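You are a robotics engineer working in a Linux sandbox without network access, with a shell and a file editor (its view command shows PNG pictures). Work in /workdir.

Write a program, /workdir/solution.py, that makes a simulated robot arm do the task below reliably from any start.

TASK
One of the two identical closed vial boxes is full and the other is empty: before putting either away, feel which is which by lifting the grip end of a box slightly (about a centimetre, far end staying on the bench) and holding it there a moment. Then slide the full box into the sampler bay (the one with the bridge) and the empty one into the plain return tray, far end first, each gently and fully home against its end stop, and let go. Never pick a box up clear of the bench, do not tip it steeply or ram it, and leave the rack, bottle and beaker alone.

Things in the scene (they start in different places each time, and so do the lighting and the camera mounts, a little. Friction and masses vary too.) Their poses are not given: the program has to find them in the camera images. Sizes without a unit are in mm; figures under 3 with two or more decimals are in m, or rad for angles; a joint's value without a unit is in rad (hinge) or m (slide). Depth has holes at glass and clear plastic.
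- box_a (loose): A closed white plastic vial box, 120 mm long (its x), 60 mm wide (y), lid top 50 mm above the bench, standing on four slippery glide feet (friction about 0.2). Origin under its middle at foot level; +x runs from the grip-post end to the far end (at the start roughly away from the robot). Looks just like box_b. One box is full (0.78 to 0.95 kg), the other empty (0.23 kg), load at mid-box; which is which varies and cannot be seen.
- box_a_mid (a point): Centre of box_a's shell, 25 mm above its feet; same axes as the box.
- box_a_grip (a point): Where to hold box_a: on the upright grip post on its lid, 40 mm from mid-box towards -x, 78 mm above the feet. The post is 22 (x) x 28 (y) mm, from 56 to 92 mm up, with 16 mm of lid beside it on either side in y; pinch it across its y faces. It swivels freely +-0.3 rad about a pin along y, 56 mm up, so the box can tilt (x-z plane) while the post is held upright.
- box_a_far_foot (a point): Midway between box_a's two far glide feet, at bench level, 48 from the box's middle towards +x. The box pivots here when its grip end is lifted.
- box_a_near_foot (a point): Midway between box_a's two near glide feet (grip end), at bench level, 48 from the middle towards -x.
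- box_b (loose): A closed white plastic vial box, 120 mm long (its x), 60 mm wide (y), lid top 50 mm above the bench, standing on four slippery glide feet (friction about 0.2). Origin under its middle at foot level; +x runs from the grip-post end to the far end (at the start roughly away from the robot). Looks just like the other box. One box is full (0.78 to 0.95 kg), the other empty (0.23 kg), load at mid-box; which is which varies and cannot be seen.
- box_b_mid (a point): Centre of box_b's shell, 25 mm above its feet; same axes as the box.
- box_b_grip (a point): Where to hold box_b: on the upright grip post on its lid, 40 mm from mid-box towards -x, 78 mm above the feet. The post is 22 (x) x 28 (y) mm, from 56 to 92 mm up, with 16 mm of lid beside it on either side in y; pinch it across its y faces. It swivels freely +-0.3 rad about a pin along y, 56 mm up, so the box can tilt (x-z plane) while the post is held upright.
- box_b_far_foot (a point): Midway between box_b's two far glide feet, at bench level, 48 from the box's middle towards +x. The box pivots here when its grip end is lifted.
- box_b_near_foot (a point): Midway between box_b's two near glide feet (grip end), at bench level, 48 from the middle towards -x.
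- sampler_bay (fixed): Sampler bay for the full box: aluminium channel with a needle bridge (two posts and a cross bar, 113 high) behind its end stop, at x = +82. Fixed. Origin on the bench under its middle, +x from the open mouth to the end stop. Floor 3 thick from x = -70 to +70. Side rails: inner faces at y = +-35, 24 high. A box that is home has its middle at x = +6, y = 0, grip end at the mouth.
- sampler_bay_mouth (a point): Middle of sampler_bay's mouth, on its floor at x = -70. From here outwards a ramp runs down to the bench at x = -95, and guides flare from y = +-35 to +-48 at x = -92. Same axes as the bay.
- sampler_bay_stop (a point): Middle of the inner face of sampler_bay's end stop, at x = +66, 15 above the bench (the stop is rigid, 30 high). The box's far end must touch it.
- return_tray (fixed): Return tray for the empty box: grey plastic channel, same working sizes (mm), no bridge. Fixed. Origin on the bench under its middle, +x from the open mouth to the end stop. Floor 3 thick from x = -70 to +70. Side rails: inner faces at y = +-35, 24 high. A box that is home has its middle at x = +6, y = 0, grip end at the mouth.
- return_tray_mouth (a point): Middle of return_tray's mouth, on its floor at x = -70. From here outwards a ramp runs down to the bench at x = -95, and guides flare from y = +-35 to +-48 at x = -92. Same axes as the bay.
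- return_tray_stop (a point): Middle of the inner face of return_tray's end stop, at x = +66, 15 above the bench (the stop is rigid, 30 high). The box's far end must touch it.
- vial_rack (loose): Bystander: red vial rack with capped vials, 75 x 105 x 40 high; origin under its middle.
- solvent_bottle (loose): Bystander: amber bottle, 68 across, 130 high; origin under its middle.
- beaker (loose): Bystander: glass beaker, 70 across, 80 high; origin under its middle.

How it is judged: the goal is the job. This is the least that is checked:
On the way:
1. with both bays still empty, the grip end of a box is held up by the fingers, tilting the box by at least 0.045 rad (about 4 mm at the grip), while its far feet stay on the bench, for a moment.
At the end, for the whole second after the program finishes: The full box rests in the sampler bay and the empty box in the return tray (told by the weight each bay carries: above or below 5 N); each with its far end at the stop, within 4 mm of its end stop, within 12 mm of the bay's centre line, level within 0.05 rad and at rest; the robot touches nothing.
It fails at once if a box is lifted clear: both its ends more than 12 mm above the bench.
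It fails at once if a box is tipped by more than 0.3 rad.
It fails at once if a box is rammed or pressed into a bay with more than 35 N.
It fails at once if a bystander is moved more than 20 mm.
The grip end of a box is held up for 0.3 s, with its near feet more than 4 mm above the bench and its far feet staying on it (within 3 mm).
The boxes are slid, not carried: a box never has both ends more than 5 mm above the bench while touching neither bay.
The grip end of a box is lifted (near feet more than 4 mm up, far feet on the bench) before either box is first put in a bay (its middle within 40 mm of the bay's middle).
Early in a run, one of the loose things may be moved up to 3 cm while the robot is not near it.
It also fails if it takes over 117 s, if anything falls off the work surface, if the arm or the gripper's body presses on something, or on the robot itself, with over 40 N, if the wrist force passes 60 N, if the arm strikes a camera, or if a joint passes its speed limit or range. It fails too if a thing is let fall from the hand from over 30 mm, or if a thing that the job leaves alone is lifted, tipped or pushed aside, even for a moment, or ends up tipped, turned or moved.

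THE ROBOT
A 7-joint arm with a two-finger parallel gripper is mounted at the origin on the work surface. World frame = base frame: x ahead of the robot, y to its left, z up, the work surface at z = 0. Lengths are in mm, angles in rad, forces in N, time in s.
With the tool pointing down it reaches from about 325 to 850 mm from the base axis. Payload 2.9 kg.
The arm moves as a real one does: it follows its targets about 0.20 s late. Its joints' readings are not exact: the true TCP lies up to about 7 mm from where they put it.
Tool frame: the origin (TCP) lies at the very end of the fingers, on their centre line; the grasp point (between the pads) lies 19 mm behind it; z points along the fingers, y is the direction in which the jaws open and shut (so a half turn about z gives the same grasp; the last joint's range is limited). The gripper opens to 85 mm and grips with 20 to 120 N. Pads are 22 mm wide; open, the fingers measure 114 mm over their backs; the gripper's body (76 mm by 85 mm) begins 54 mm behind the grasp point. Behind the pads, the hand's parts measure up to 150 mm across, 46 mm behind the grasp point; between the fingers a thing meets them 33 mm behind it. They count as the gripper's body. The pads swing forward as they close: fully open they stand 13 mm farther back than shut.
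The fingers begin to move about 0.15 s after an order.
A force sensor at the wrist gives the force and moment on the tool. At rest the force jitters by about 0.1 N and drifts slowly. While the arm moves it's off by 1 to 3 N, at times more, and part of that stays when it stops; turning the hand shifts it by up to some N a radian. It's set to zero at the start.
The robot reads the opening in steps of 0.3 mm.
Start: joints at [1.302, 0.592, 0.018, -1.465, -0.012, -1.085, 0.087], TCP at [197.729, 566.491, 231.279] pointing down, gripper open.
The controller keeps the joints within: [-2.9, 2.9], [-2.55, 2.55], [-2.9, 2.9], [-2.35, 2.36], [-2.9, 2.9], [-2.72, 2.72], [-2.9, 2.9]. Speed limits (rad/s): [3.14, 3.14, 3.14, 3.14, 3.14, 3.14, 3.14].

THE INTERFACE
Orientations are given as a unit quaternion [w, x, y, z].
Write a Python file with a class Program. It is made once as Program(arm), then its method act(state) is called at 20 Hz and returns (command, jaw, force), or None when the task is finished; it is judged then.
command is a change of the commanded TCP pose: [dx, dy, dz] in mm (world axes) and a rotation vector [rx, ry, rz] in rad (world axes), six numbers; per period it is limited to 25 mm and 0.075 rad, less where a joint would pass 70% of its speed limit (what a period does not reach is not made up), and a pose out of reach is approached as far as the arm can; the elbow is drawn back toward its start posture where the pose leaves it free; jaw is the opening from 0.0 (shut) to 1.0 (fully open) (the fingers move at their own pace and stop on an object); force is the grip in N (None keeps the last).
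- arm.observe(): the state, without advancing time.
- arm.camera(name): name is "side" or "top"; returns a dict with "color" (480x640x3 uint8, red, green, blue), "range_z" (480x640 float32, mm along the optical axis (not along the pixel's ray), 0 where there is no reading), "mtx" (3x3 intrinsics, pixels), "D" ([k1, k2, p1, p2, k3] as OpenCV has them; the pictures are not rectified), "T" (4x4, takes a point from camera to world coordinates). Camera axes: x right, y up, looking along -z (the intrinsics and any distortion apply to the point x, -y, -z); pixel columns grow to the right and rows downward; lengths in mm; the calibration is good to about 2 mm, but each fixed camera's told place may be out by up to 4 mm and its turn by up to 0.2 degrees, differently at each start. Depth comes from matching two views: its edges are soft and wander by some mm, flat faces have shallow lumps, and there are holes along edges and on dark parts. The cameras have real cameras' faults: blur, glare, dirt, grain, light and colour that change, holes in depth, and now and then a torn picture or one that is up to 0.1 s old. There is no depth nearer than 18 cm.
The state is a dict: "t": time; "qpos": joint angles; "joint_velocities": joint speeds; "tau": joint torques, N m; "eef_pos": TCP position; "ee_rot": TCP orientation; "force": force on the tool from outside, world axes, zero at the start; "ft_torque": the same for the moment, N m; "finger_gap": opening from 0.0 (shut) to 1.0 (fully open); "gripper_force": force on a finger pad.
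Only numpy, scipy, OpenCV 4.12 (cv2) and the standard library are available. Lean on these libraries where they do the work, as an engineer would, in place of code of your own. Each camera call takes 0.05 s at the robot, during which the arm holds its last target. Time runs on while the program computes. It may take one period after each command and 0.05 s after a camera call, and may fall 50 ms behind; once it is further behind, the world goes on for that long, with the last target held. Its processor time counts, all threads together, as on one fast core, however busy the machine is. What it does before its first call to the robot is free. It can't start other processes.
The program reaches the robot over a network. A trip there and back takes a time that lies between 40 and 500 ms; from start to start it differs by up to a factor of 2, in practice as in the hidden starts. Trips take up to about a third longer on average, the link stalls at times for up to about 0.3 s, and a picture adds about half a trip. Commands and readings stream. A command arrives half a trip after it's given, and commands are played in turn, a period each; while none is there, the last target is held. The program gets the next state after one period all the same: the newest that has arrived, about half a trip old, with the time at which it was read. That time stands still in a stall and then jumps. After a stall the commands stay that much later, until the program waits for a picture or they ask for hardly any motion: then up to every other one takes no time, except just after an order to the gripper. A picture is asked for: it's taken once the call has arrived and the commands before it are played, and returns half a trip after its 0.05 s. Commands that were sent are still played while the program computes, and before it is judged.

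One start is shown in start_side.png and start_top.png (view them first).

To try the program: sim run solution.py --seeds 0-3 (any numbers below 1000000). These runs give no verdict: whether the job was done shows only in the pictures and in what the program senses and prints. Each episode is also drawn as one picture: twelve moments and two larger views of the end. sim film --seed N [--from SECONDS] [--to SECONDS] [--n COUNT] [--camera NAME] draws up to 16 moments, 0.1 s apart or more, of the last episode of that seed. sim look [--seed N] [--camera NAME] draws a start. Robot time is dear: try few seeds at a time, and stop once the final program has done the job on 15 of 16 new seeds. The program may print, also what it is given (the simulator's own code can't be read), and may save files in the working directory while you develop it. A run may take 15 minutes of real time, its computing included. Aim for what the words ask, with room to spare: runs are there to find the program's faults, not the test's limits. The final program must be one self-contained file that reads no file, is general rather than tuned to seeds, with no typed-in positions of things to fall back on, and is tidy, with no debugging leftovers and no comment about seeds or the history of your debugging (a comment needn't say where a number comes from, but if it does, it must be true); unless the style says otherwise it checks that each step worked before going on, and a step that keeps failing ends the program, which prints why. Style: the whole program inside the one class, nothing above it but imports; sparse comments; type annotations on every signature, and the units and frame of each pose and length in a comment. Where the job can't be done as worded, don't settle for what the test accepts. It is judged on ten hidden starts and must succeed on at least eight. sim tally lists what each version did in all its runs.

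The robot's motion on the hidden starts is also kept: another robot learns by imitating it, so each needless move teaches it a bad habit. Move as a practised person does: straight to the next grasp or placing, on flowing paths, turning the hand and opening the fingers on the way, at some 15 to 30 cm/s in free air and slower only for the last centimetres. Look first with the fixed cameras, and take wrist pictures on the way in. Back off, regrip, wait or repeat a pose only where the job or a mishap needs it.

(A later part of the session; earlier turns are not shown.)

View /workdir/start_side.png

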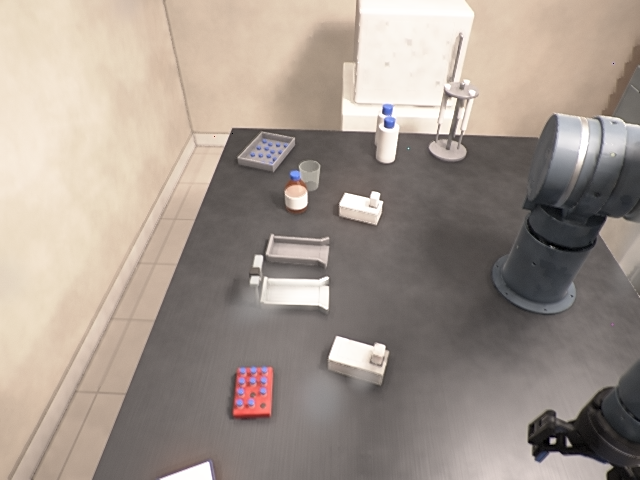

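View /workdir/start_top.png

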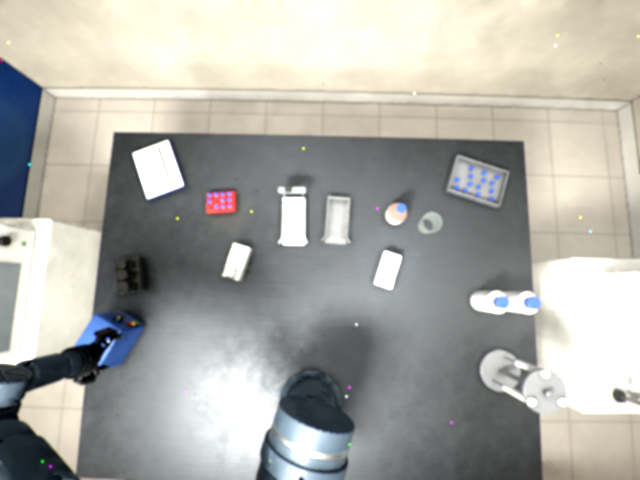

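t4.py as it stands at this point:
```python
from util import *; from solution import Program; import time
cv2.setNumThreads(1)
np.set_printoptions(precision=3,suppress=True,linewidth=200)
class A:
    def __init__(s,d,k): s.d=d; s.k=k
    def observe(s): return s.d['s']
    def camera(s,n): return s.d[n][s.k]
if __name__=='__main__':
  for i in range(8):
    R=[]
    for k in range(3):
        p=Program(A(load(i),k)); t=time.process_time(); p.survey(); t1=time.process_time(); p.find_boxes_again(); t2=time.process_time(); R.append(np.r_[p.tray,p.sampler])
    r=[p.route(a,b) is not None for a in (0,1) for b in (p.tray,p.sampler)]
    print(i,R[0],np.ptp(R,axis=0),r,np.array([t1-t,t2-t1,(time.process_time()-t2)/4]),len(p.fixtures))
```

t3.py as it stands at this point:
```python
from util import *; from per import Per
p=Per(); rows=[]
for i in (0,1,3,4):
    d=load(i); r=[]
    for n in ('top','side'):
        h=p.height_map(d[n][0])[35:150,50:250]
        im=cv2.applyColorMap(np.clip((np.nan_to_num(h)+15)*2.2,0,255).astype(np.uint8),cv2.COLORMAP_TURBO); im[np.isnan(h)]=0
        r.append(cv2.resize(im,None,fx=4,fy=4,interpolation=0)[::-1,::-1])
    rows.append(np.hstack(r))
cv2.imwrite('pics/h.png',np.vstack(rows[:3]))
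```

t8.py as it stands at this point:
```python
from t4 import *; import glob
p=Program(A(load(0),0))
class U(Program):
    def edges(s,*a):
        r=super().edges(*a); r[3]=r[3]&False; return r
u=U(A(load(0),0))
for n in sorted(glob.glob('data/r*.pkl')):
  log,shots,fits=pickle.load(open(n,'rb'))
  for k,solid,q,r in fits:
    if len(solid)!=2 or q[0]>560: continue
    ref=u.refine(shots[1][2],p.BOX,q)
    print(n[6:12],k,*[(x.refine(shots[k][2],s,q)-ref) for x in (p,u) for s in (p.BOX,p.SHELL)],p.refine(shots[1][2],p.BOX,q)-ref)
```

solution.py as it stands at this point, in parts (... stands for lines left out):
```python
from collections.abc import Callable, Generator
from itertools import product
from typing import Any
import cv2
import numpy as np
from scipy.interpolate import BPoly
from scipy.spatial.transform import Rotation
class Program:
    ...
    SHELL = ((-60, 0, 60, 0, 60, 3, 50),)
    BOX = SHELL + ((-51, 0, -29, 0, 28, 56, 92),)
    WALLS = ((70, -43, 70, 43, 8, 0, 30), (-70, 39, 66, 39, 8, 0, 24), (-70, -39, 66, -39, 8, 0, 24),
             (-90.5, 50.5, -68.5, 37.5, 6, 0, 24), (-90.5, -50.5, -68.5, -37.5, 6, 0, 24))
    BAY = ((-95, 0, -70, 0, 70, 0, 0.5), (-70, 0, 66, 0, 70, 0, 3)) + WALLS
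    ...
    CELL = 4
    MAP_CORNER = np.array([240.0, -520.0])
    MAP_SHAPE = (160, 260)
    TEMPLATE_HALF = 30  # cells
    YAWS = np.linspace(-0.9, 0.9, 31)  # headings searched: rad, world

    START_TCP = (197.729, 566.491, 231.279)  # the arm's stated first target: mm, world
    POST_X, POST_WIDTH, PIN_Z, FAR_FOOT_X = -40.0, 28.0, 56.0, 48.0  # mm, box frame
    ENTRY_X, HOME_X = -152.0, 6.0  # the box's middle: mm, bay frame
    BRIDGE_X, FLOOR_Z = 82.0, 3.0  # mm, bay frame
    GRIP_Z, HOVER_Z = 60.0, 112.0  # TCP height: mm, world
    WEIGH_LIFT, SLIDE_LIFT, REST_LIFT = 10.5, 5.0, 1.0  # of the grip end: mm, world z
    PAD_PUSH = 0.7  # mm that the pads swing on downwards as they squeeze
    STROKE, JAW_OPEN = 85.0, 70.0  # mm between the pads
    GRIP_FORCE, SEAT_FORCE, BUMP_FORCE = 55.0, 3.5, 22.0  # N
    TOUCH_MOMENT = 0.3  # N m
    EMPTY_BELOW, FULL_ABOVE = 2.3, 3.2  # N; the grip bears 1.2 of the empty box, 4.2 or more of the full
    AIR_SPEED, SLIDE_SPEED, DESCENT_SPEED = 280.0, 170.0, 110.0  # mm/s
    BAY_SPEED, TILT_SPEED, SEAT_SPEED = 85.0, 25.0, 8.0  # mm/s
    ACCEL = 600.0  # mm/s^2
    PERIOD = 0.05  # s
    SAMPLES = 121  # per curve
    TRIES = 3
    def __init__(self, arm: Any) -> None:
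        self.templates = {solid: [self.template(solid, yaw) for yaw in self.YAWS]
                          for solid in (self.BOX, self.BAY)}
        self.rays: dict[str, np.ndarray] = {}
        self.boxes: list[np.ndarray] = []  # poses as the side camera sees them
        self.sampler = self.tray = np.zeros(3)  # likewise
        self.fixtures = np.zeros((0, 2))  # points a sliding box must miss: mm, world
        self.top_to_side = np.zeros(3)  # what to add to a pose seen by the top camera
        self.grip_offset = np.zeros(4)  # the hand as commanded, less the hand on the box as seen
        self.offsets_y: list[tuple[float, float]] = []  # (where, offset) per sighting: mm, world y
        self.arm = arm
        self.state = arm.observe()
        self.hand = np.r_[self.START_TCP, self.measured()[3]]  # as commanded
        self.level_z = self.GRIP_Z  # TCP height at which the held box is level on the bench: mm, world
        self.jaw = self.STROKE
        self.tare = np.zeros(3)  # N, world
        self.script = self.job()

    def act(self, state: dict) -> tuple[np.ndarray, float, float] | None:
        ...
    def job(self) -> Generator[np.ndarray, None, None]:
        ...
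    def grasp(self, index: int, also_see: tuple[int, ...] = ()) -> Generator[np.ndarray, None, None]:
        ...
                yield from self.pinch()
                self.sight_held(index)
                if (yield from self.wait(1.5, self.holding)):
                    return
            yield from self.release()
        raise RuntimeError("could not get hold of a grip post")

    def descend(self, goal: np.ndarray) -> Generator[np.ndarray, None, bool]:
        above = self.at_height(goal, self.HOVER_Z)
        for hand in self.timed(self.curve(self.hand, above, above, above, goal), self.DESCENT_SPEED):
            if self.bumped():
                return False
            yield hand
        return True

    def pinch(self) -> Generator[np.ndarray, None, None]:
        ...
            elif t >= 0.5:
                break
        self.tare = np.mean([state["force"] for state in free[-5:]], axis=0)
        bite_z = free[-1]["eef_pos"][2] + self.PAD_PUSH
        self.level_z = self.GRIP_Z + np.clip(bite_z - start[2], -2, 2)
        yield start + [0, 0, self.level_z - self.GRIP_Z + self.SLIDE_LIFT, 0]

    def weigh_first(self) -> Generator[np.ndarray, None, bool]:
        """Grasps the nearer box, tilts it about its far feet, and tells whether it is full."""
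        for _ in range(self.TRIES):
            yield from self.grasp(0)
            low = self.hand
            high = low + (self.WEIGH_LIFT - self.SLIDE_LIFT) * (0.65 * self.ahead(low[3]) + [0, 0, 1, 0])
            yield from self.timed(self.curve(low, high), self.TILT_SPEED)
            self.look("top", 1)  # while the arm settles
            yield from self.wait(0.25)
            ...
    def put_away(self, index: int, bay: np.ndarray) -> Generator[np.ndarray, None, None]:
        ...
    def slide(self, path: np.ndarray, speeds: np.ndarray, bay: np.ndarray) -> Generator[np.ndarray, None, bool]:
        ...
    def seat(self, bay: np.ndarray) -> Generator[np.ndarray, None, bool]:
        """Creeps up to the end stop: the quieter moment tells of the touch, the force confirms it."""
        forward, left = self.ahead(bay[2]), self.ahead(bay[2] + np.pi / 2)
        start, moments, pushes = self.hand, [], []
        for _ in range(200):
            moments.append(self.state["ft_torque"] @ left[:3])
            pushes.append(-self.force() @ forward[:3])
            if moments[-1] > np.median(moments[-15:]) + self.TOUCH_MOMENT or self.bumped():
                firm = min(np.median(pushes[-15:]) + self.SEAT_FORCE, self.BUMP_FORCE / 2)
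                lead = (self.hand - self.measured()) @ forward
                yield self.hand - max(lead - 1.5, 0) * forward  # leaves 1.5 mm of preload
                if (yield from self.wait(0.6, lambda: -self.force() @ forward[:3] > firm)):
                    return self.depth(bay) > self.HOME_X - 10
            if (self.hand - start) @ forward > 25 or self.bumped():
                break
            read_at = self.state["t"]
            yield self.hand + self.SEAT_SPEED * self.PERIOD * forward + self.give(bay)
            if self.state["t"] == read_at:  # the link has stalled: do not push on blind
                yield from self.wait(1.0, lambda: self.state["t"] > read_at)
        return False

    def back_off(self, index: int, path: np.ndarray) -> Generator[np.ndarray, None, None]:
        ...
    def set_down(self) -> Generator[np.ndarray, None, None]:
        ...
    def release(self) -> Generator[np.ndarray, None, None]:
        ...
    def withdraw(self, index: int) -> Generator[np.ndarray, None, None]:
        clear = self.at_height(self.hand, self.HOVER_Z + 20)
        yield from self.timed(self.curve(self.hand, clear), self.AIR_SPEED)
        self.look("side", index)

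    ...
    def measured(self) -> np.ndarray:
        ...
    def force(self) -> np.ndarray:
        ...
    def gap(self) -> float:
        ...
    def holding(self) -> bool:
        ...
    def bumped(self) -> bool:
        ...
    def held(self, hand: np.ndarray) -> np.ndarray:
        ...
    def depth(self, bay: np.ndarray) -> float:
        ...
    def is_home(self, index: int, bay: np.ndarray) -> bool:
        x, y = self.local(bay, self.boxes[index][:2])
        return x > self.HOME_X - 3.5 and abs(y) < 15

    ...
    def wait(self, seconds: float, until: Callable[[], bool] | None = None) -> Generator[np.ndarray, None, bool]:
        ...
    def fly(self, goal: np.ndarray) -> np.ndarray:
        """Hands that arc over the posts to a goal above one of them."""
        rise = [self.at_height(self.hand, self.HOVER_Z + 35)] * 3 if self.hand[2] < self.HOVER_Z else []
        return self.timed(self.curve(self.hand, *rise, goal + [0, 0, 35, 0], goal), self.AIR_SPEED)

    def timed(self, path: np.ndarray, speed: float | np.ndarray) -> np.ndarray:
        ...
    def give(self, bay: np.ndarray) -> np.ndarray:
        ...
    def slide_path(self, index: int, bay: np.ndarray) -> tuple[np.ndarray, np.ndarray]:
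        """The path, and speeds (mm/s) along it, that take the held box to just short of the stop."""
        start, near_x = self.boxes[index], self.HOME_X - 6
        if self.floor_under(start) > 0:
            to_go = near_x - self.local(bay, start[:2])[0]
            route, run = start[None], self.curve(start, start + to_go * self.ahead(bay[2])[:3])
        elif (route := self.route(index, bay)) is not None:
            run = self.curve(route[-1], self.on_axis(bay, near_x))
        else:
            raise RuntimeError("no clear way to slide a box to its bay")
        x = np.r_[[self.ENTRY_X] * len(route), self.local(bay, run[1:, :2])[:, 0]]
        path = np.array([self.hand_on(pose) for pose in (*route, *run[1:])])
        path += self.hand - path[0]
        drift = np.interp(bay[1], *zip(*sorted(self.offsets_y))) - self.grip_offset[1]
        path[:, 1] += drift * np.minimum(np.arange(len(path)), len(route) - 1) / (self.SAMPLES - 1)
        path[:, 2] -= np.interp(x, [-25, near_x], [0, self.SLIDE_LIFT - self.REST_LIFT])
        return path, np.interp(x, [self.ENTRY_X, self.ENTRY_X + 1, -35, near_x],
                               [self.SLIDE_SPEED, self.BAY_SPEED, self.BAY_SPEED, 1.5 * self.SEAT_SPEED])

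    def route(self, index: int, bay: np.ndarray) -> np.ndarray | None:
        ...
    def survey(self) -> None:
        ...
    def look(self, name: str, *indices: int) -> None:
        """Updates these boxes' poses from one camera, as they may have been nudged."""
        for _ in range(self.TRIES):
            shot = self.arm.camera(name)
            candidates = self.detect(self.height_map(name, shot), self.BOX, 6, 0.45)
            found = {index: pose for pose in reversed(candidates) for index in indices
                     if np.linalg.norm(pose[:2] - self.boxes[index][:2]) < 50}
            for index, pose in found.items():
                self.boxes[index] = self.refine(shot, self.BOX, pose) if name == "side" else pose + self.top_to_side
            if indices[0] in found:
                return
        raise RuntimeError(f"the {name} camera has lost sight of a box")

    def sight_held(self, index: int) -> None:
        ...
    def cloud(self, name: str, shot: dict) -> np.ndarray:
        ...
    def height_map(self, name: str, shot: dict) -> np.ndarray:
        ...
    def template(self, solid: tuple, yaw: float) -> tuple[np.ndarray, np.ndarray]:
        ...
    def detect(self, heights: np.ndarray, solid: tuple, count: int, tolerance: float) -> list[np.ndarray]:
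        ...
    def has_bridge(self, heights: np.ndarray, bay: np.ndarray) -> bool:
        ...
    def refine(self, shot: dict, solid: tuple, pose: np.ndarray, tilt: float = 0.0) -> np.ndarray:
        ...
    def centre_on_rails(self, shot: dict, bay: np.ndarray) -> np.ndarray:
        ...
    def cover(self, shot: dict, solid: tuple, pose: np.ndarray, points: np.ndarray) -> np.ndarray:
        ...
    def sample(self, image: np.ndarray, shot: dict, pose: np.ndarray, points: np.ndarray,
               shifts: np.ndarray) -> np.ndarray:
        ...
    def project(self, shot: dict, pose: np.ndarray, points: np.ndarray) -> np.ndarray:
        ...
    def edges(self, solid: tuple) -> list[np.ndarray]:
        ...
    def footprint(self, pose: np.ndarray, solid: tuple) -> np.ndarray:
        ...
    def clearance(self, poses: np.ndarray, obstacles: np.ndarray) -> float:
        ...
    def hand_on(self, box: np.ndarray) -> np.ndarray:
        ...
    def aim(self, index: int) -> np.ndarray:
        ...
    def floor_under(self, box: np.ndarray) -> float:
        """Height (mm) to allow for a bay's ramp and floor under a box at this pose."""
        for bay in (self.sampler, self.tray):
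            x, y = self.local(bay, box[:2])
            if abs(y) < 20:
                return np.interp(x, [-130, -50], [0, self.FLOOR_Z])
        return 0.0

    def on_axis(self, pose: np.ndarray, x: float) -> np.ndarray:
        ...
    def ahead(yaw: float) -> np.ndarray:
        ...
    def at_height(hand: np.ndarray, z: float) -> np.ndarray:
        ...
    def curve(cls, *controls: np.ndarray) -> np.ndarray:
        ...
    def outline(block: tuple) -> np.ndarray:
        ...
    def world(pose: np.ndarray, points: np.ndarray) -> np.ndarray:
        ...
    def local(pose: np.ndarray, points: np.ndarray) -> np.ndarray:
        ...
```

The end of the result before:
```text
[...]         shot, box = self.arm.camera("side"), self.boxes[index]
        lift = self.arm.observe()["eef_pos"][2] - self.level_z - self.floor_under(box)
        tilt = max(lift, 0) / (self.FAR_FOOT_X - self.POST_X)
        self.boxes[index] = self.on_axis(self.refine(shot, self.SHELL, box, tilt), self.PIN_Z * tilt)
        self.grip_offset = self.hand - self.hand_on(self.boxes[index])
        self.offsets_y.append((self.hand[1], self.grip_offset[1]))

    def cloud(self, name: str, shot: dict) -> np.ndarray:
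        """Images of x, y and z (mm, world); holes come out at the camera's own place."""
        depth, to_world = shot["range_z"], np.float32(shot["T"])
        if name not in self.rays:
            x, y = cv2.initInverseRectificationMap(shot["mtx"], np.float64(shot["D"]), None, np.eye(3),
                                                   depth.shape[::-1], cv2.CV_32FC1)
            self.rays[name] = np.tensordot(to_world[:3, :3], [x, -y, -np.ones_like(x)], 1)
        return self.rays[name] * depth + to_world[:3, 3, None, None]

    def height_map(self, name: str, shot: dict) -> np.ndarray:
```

```bash
cd /workdir; python3 - <<'E'
s=open('solution.py').read()
def rep(a,b):
    global s
    assert s.count(a)==1,a
    s=s.replace(a,b)
if 'sags' not in s:
    rep("        self.hand = np.r_[self.START_TCP, self.measured()[3]]  # as commanded\n","""        self.hand = self.measured()  # as commanded; the arm at first sags a few mm from its target
        self.hand[:3] += (self.START_TCP - self.hand[:3]).clip(-4, 4)
""")
    rep("# what to add to a pose seen by the top camera","# added to a pose seen by the top camera: mm and rad, world")
    rep("# the hand as commanded, less the hand on the box as seen","# commanded hand less the hand on the box as seen: mm and rad, world")
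    rep("# poses as the side camera sees them","# poses as the side camera sees them: mm and rad, world")
    rep("@ forward > 25 or self.bumped():","@ forward > self.SEAT_TRAVEL or self.bumped():")
    rep("self.boxes[index][:2]) < 50}","self.boxes[index][:2]) < self.NUDGE_RANGE}")
    rep("self.HOVER_Z + 35)","self.HOVER_Z + self.ARC_RISE)"); rep("[0, 0, 35, 0]","[0, 0, self.ARC_RISE, 0]")
    rep("self.HOVER_Z + 20)","self.CLEAR_Z)"); rep("GRIP_Z, HOVER_Z = 60.0, 112.0","GRIP_Z, HOVER_Z, CLEAR_Z = 60.0, 112.0, 132.0")
    rep("    PAD_PUSH =","""    ARC_RISE = 35.0  # of a flight's control points: mm, world z
    SEAT_TRAVEL = 25.0  # longest creep towards a stop: mm, bay x
    NUDGE_RANGE = 50.0  # how far from its last pose a box is sought: mm, world
    PAD_PUSH =""")
    rep("        x, y = self.local(bay, self.boxes[index][:2])\n","        x, y = self.local(bay, self.boxes[index][:2])  # mm, bay frame\n")
    rep("            x, y = self.local(bay, box[:2])\n","            x, y = self.local(bay, box[:2])  # mm, bay frame\n")
    rep("self.local(bay, run[1:, :2])[:, 0]]\n","self.local(bay, run[1:, :2])[:, 0]]  # mm, bay frame\n")
    rep("- self.grip_offset[1]\n","- self.grip_offset[1]  # mm, world y\n")
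    rep('''None, bool]:
        trim = np.zeros(4)
''','''None, bool]:
        """Slides the box on its far feet; the near ones ride just clear, as the stiff arm dips in motion."""
        trim = np.zeros(4)  # mm, world
''')
    open('solution.py','w').write(s)
E
awk 'length>120' solution.py; md5sum solution.py; sim run solution.py --seeds 100-101 | tee o.txt; [ $(grep -c "are home" o.txt) = 2 ] && sim run solution.py --seeds 102-107
```

```text
53de5e37b30abc3c38b6997df1fc5de0  solution.py
seed 100: ran (28.47 s, 0.28 s of it while the program computed)
  peaks (forces smoothed over 0.04 s; joint_speed as a share of its limit): {'wrist_N': 15.58, 'joint_speed': 0.25}
  printed:
    Load at the grip: 1.08 N
    Both boxes are home.
seed 101: ran (24.58 s, 0.33 s of it while the program computed)
  peaks (forces smoothed over 0.04 s; joint_speed as a share of its limit): {'wrist_N': 13.23, 'joint_speed': 0.2}
  printed:
    Load at the grip: 1.41 N
    Both boxes are home.
seed 100 drawn, picture: /workdir/pics/film_34_100.png
seed 101 drawn, picture: /workdir/pics/film_34_101.png
2 run
seed 102: ran (29.51 s, 0.3 s of it while the program computed)
  peaks (forces smoothed over 0.04 s; joint_speed as a share of its limit): {'wrist_N': 16.3, 'joint_speed': 0.2}
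  printed:
    Load at the grip: 1.44 N
    Both boxes are home.
seed 103: ran (27.87 s, 0.32 s of it while the program computed)
  peaks (forces smoothed over 0.04 s; joint_speed as a share of its limit): {'wrist_N': 12.58, 'joint_speed': 0.17}
  printed:
    Load at the grip: 4.38 N
    Both boxes are home.
seed 104: ran (27.56 s, 0.31 s of it while the program computed)
  peaks (forces smoothed over 0.04 s; joint_speed as a share of its limit): {'wrist_N': 11.64, 'joint_speed': 0.17}
  printed:
    Load at the grip: 4.53 N
    Both boxes are home.
seed 105: ran (29.98 s, 0.38 s of it while the program computed)
  peaks (forces smoothed over 0.04 s; joint_speed as a share of its limit): {'wrist_N': 17.3, 'joint_speed': 0.17}
  printed:
    Load at the grip: 1.20 N
    Both boxes are home.
seed 106: ran (27.81 s, 0.33 s of it while the program computed)
  peaks (forces smoothed over 0.04 s; joint_speed as a share of its limit): {'wrist_N': 12.82, 'joint_speed': 0.15}
  printed:
    Load at the grip: 1.06 N
    Both boxes are home.
seed 107: ran (30.09 s, 0.33 s of it while the program computed)
  peaks (forces smoothed over 0.04 s; joint_speed as a share of its limit): {'wrist_N': 12.73, 'joint_speed': 0.24}
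  printed:
    Load at the grip: 4.23 N
    Both boxes are home.
seed 102 drawn, picture: /workdir/pics/film_40_102.png
seed 103 drawn, picture: /workdir/pics/film_40_103.png
seed 104 drawn, picture: /workdir/pics/film_40_104.png
seed 105 drawn, picture: /workdir/pics/film_40_105.png
seed 106 drawn, picture: /workdir/pics/film_40_106.png
seed 107 drawn, picture: /workdir/pics/film_40_107.png
6 run
```

```bash
cd /workdir; sim run solution.py --seeds 108-115 | grep -v drawn; python3 - <<'E'
import cv2,glob,numpy as np
T=[]
for s in range(100,116):
    im=cv2.imread(glob.glob(f'pics/film_*_{s}.png')[0])
    t=np.hstack([im[820:960,180:420],im[850:1050,780:1000][:,:][::1][0:200].copy()[:200][:200].astype(np.uint8)[:200][0:200][:140+60][:140]])
    a=cv2.resize(im[830:940,190:410],(480,240)); b=cv2.resize(im[865:995,760:1020],(480,240))
    t=np.vstack([a,b]); cv2.putText(t,str(s),(5,22),0,.7,(0,255,255),2); T.append(t)
cv2.imwrite('pics/h.png',np.vstack([np.hstack(T[i:i+4]) for i in range(0,16,4)]))
E
sim tally
```

View /workdir/pics/h.png

```text
seed 108: ran (26.82 s, 0.34 s of it while the program computed)
  peaks (forces smoothed over 0.04 s; joint_speed as a share of its limit): {'wrist_N': 14.34, 'joint_speed': 0.19}
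  printed:
    Load at the grip: 4.64 N
    Both boxes are home.
seed 109: ran (28.36 s, 0.33 s of it while the program computed)
  peaks (forces smoothed over 0.04 s; joint_speed as a share of its limit): {'wrist_N': 12.78, 'joint_speed': 0.17}
  printed:
    Load at the grip: 1.23 N
    Both boxes are home.
seed 110: ran (24.67 s, 0.31 s of it while the program computed)
  peaks (forces smoothed over 0.04 s; joint_speed as a share of its limit): {'wrist_N': 10.38, 'joint_speed': 0.22}
  printed:
    Load at the grip: 1.09 N
    Both boxes are home.
seed 111: ran (25.18 s, 0.27 s of it while the program computed)
  peaks (forces smoothed over 0.04 s; joint_speed as a share of its limit): {'wrist_N': 10.69, 'joint_speed': 0.21}
  printed:
    Load at the grip: 3.95 N
    Both boxes are home.
seed 112: ran (25.39 s, 0.36 s of it while the program computed)
  peaks (forces smoothed over 0.04 s; joint_speed as a share of its limit): {'wrist_N': 10.26, 'joint_speed': 0.17}
  printed:
    Load at the grip: 4.54 N
    Both boxes are home.
seed 113: ran (29.47 s, 0.33 s of it while the program computed)
  peaks (forces smoothed over 0.04 s; joint_speed as a share of its limit): {'wrist_N': 14.2, 'joint_speed': 0.18}
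  printed:
    Load at the grip: 1.28 N
    Both boxes are home.
seed 114: ran (25.45 s, 0.27 s of it while the program computed)
  peaks (forces smoothed over 0.04 s; joint_speed as a share of its limit): {'wrist_N': 11.46, 'joint_speed': 0.19}
  printed:
    Load at the grip: 1.47 N
    Both boxes are home.
seed 115: ran (25.73 s, 0.28 s of it while the program computed)
  peaks (forces smoothed over 0.04 s; joint_speed as a share of its limit): {'wrist_N': 12.0, 'joint_speed': 0.17}
  printed:
    Load at the grip: 3.78 N
    Both boxes are home.
8 run
version 1, cap.py: 8 runs, on seeds 0-7; peak wrist force 0 N, highest fall 0 mm, largest shift of a thing to be left alone 0 mm
version 2, dev.py: 2 runs, on seeds 0-1; peak wrist force 38 N, highest fall 0 mm, largest shift of a thing to be left alone 104 mm
version 3, dev.py: 1 runs, on seeds 1; peak wrist force 16 N, highest fall 0 mm, largest shift of a thing to be left alone 414 mm
version 4, dev.py: 4 runs, on seeds 0-3; peak wrist force 16 N, highest fall 0 mm, largest shift of a thing to be left alone 416 mm
version 5, dev.py: 4 runs, on seeds 2,4-6; peak wrist force 23 N, highest fall 0 mm, largest shift of a thing to be left alone 424 mm
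version 6, dev.py: 6 runs, on seeds 6-11; peak wrist force 5 N, highest fall 0 mm, largest shift of a thing to be left alone 5 mm
version 7, dev.py: 6 runs, on seeds 6-11; peak wrist force 18 N, highest fall 0 mm, largest shift of a thing to be left alone 446 mm
version 8, dev.py: 1 runs, on seeds 12; peak wrist force 9 N, highest fall 0 mm, largest shift of a thing to be left alone 274 mm
version 9, solution.py as it stands: 16 runs, on seeds 100-115; peak wrist force 17 N, highest fall 0 mm, largest shift of a thing to be left alone 428 mm
```

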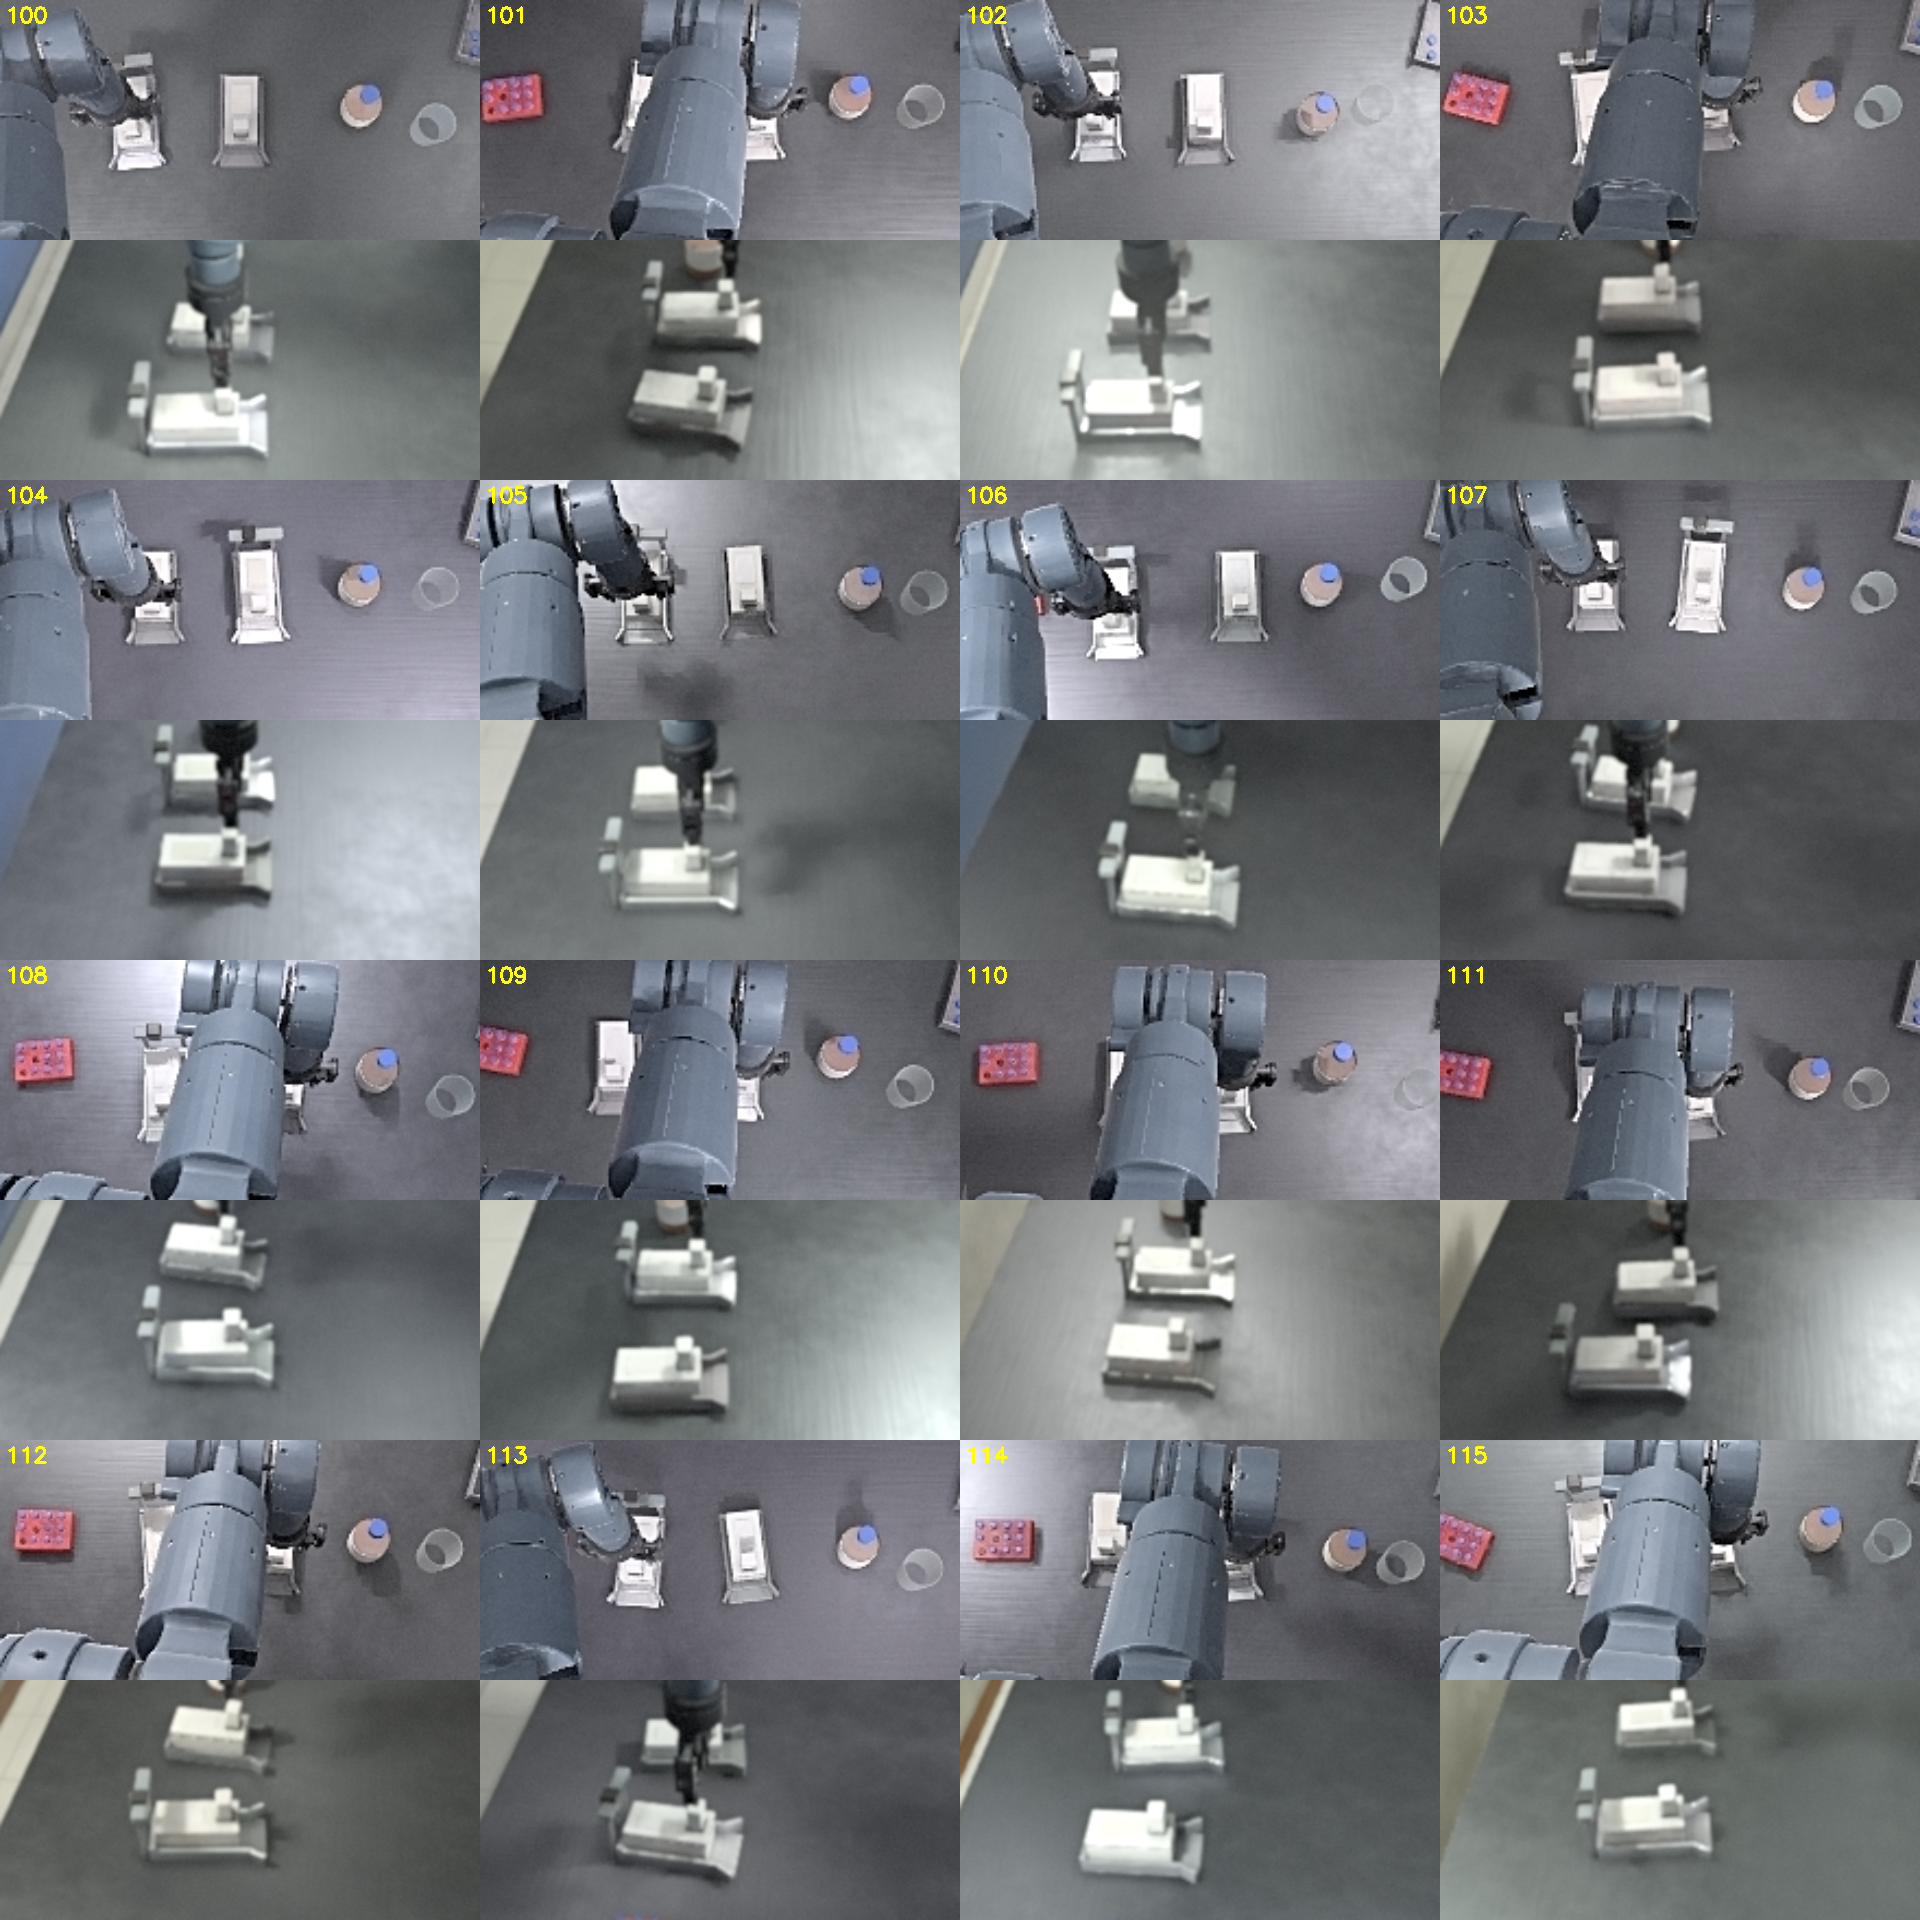

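```bash
cd /workdir; cat > t10.py <<'E'
from t4 import *; import glob
for n in sorted(glob.glob('data/r*.pkl')):
    log,shots,fits=pickle.load(open(n,'rb')); B=[r for k,s,q,r in fits if len(s)==2]
    L=[b for b in B if b[0]<560 and b[1]>0][0]; R=[b for b in B if b[0]<560 and b[1]<0][0]; H=[b for b in B if b[0]>560]
    e=(H[-1],H[0]) if '381.14' in n else (H[0],H[-1])
    print(n,'box travel left %.0f right %.0f'%tuple(np.linalg.norm(h[:2]+[0,3]-b[:2]) for h,b in zip(e,(L,R))))
T=[]
for s in range(100,116):
    im=cv2.imread(glob.glob(f'pics/film_*_{s}.png')[0]); a,b=im[:225,:300],im[450:675,900:]
    g=[cv2.cvtColor(x[55:215,85:205],cv2.COLOR_BGR2GRAY).astype(float) for x in (a,b)]
    r=[x[55:215,85:205].max(2).astype(float) for x in (a,b)]; r[1]*=np.median(r[0])/np.median(r[1])
    t=cv2.resize(np.uint8(np.dstack([r[0],r[1],r[0]]).clip(0,255)),None,fx=2.6,fy=2.6,interpolation=cv2.INTER_CUBIC); cv2.putText(t,str(s),(5,22),0,.7,(0,255,255),2); T.append(t)
T+=[T[0]*0]*2
cv2.imwrite('pics/h.png',np.vstack([np.hstack(T[i:i+6]) for i in range(0,18,6)]))
E
python3 t10.py; md5sum solution.py
```

View /workdir/pics/h.png

```text
data/r358.84.pkl box travel left 451 right 400
data/r361.54.pkl box travel left 417 right 389
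data/r362.18.pkl box travel left 382 right 423
data/r368.55.pkl box travel left 387 right 389
data/r369.60.pkl box travel left 394 right 363
data/r370.45.pkl box travel left 271 right 247
data/r371.21.pkl box travel left 390 right 401
data/r376.57.pkl box travel left 211 right 203
data/r381.14.pkl box travel left 275 right 259
data/r384.48.pkl box travel left 267 right 237
data/r392.50.pkl box travel left 426 right 394
data/r397.15.pkl box travel left 393 right 416
data/r398.50.pkl box travel left 385 right 369
53de5e37b30abc3c38b6997df1fc5de0  solution.py
```

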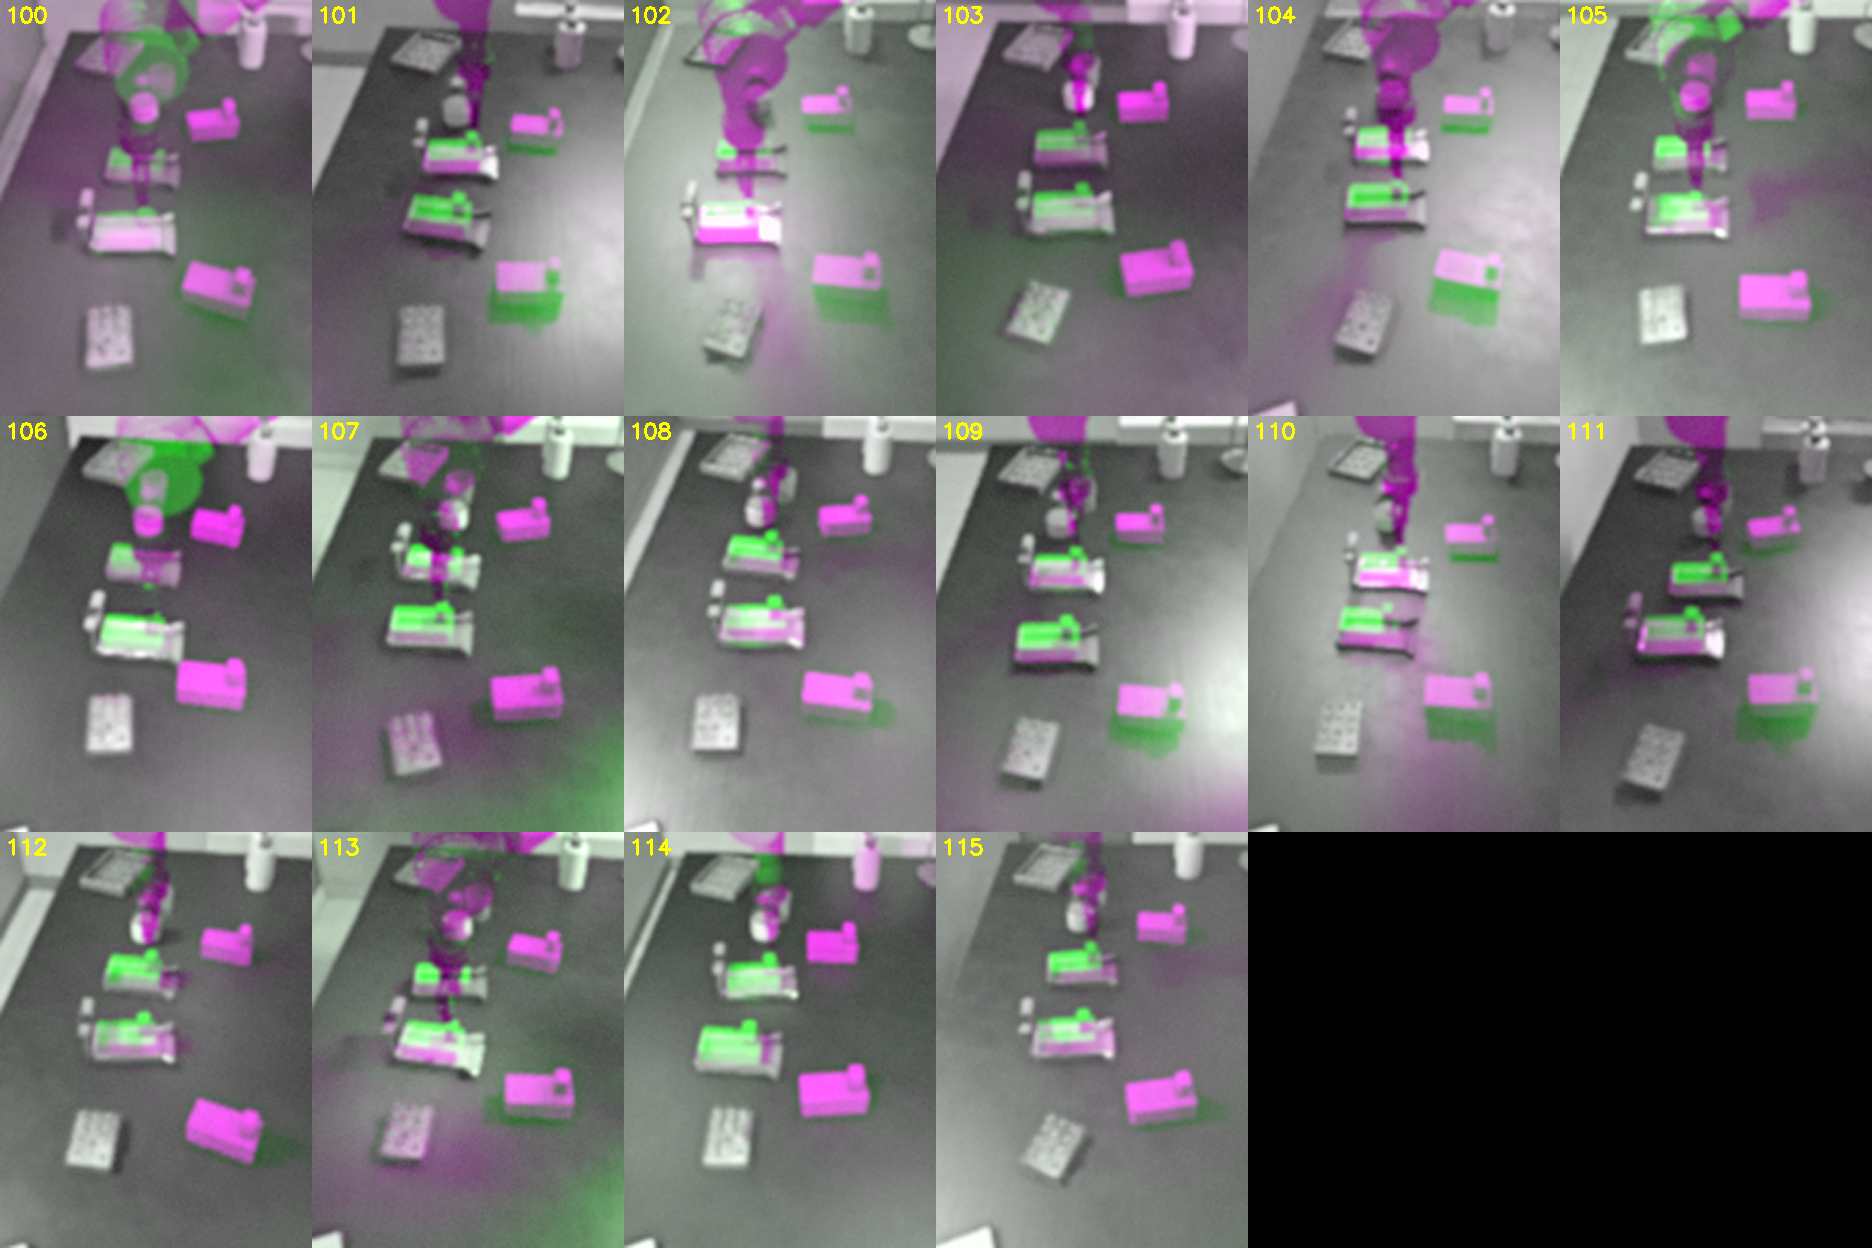

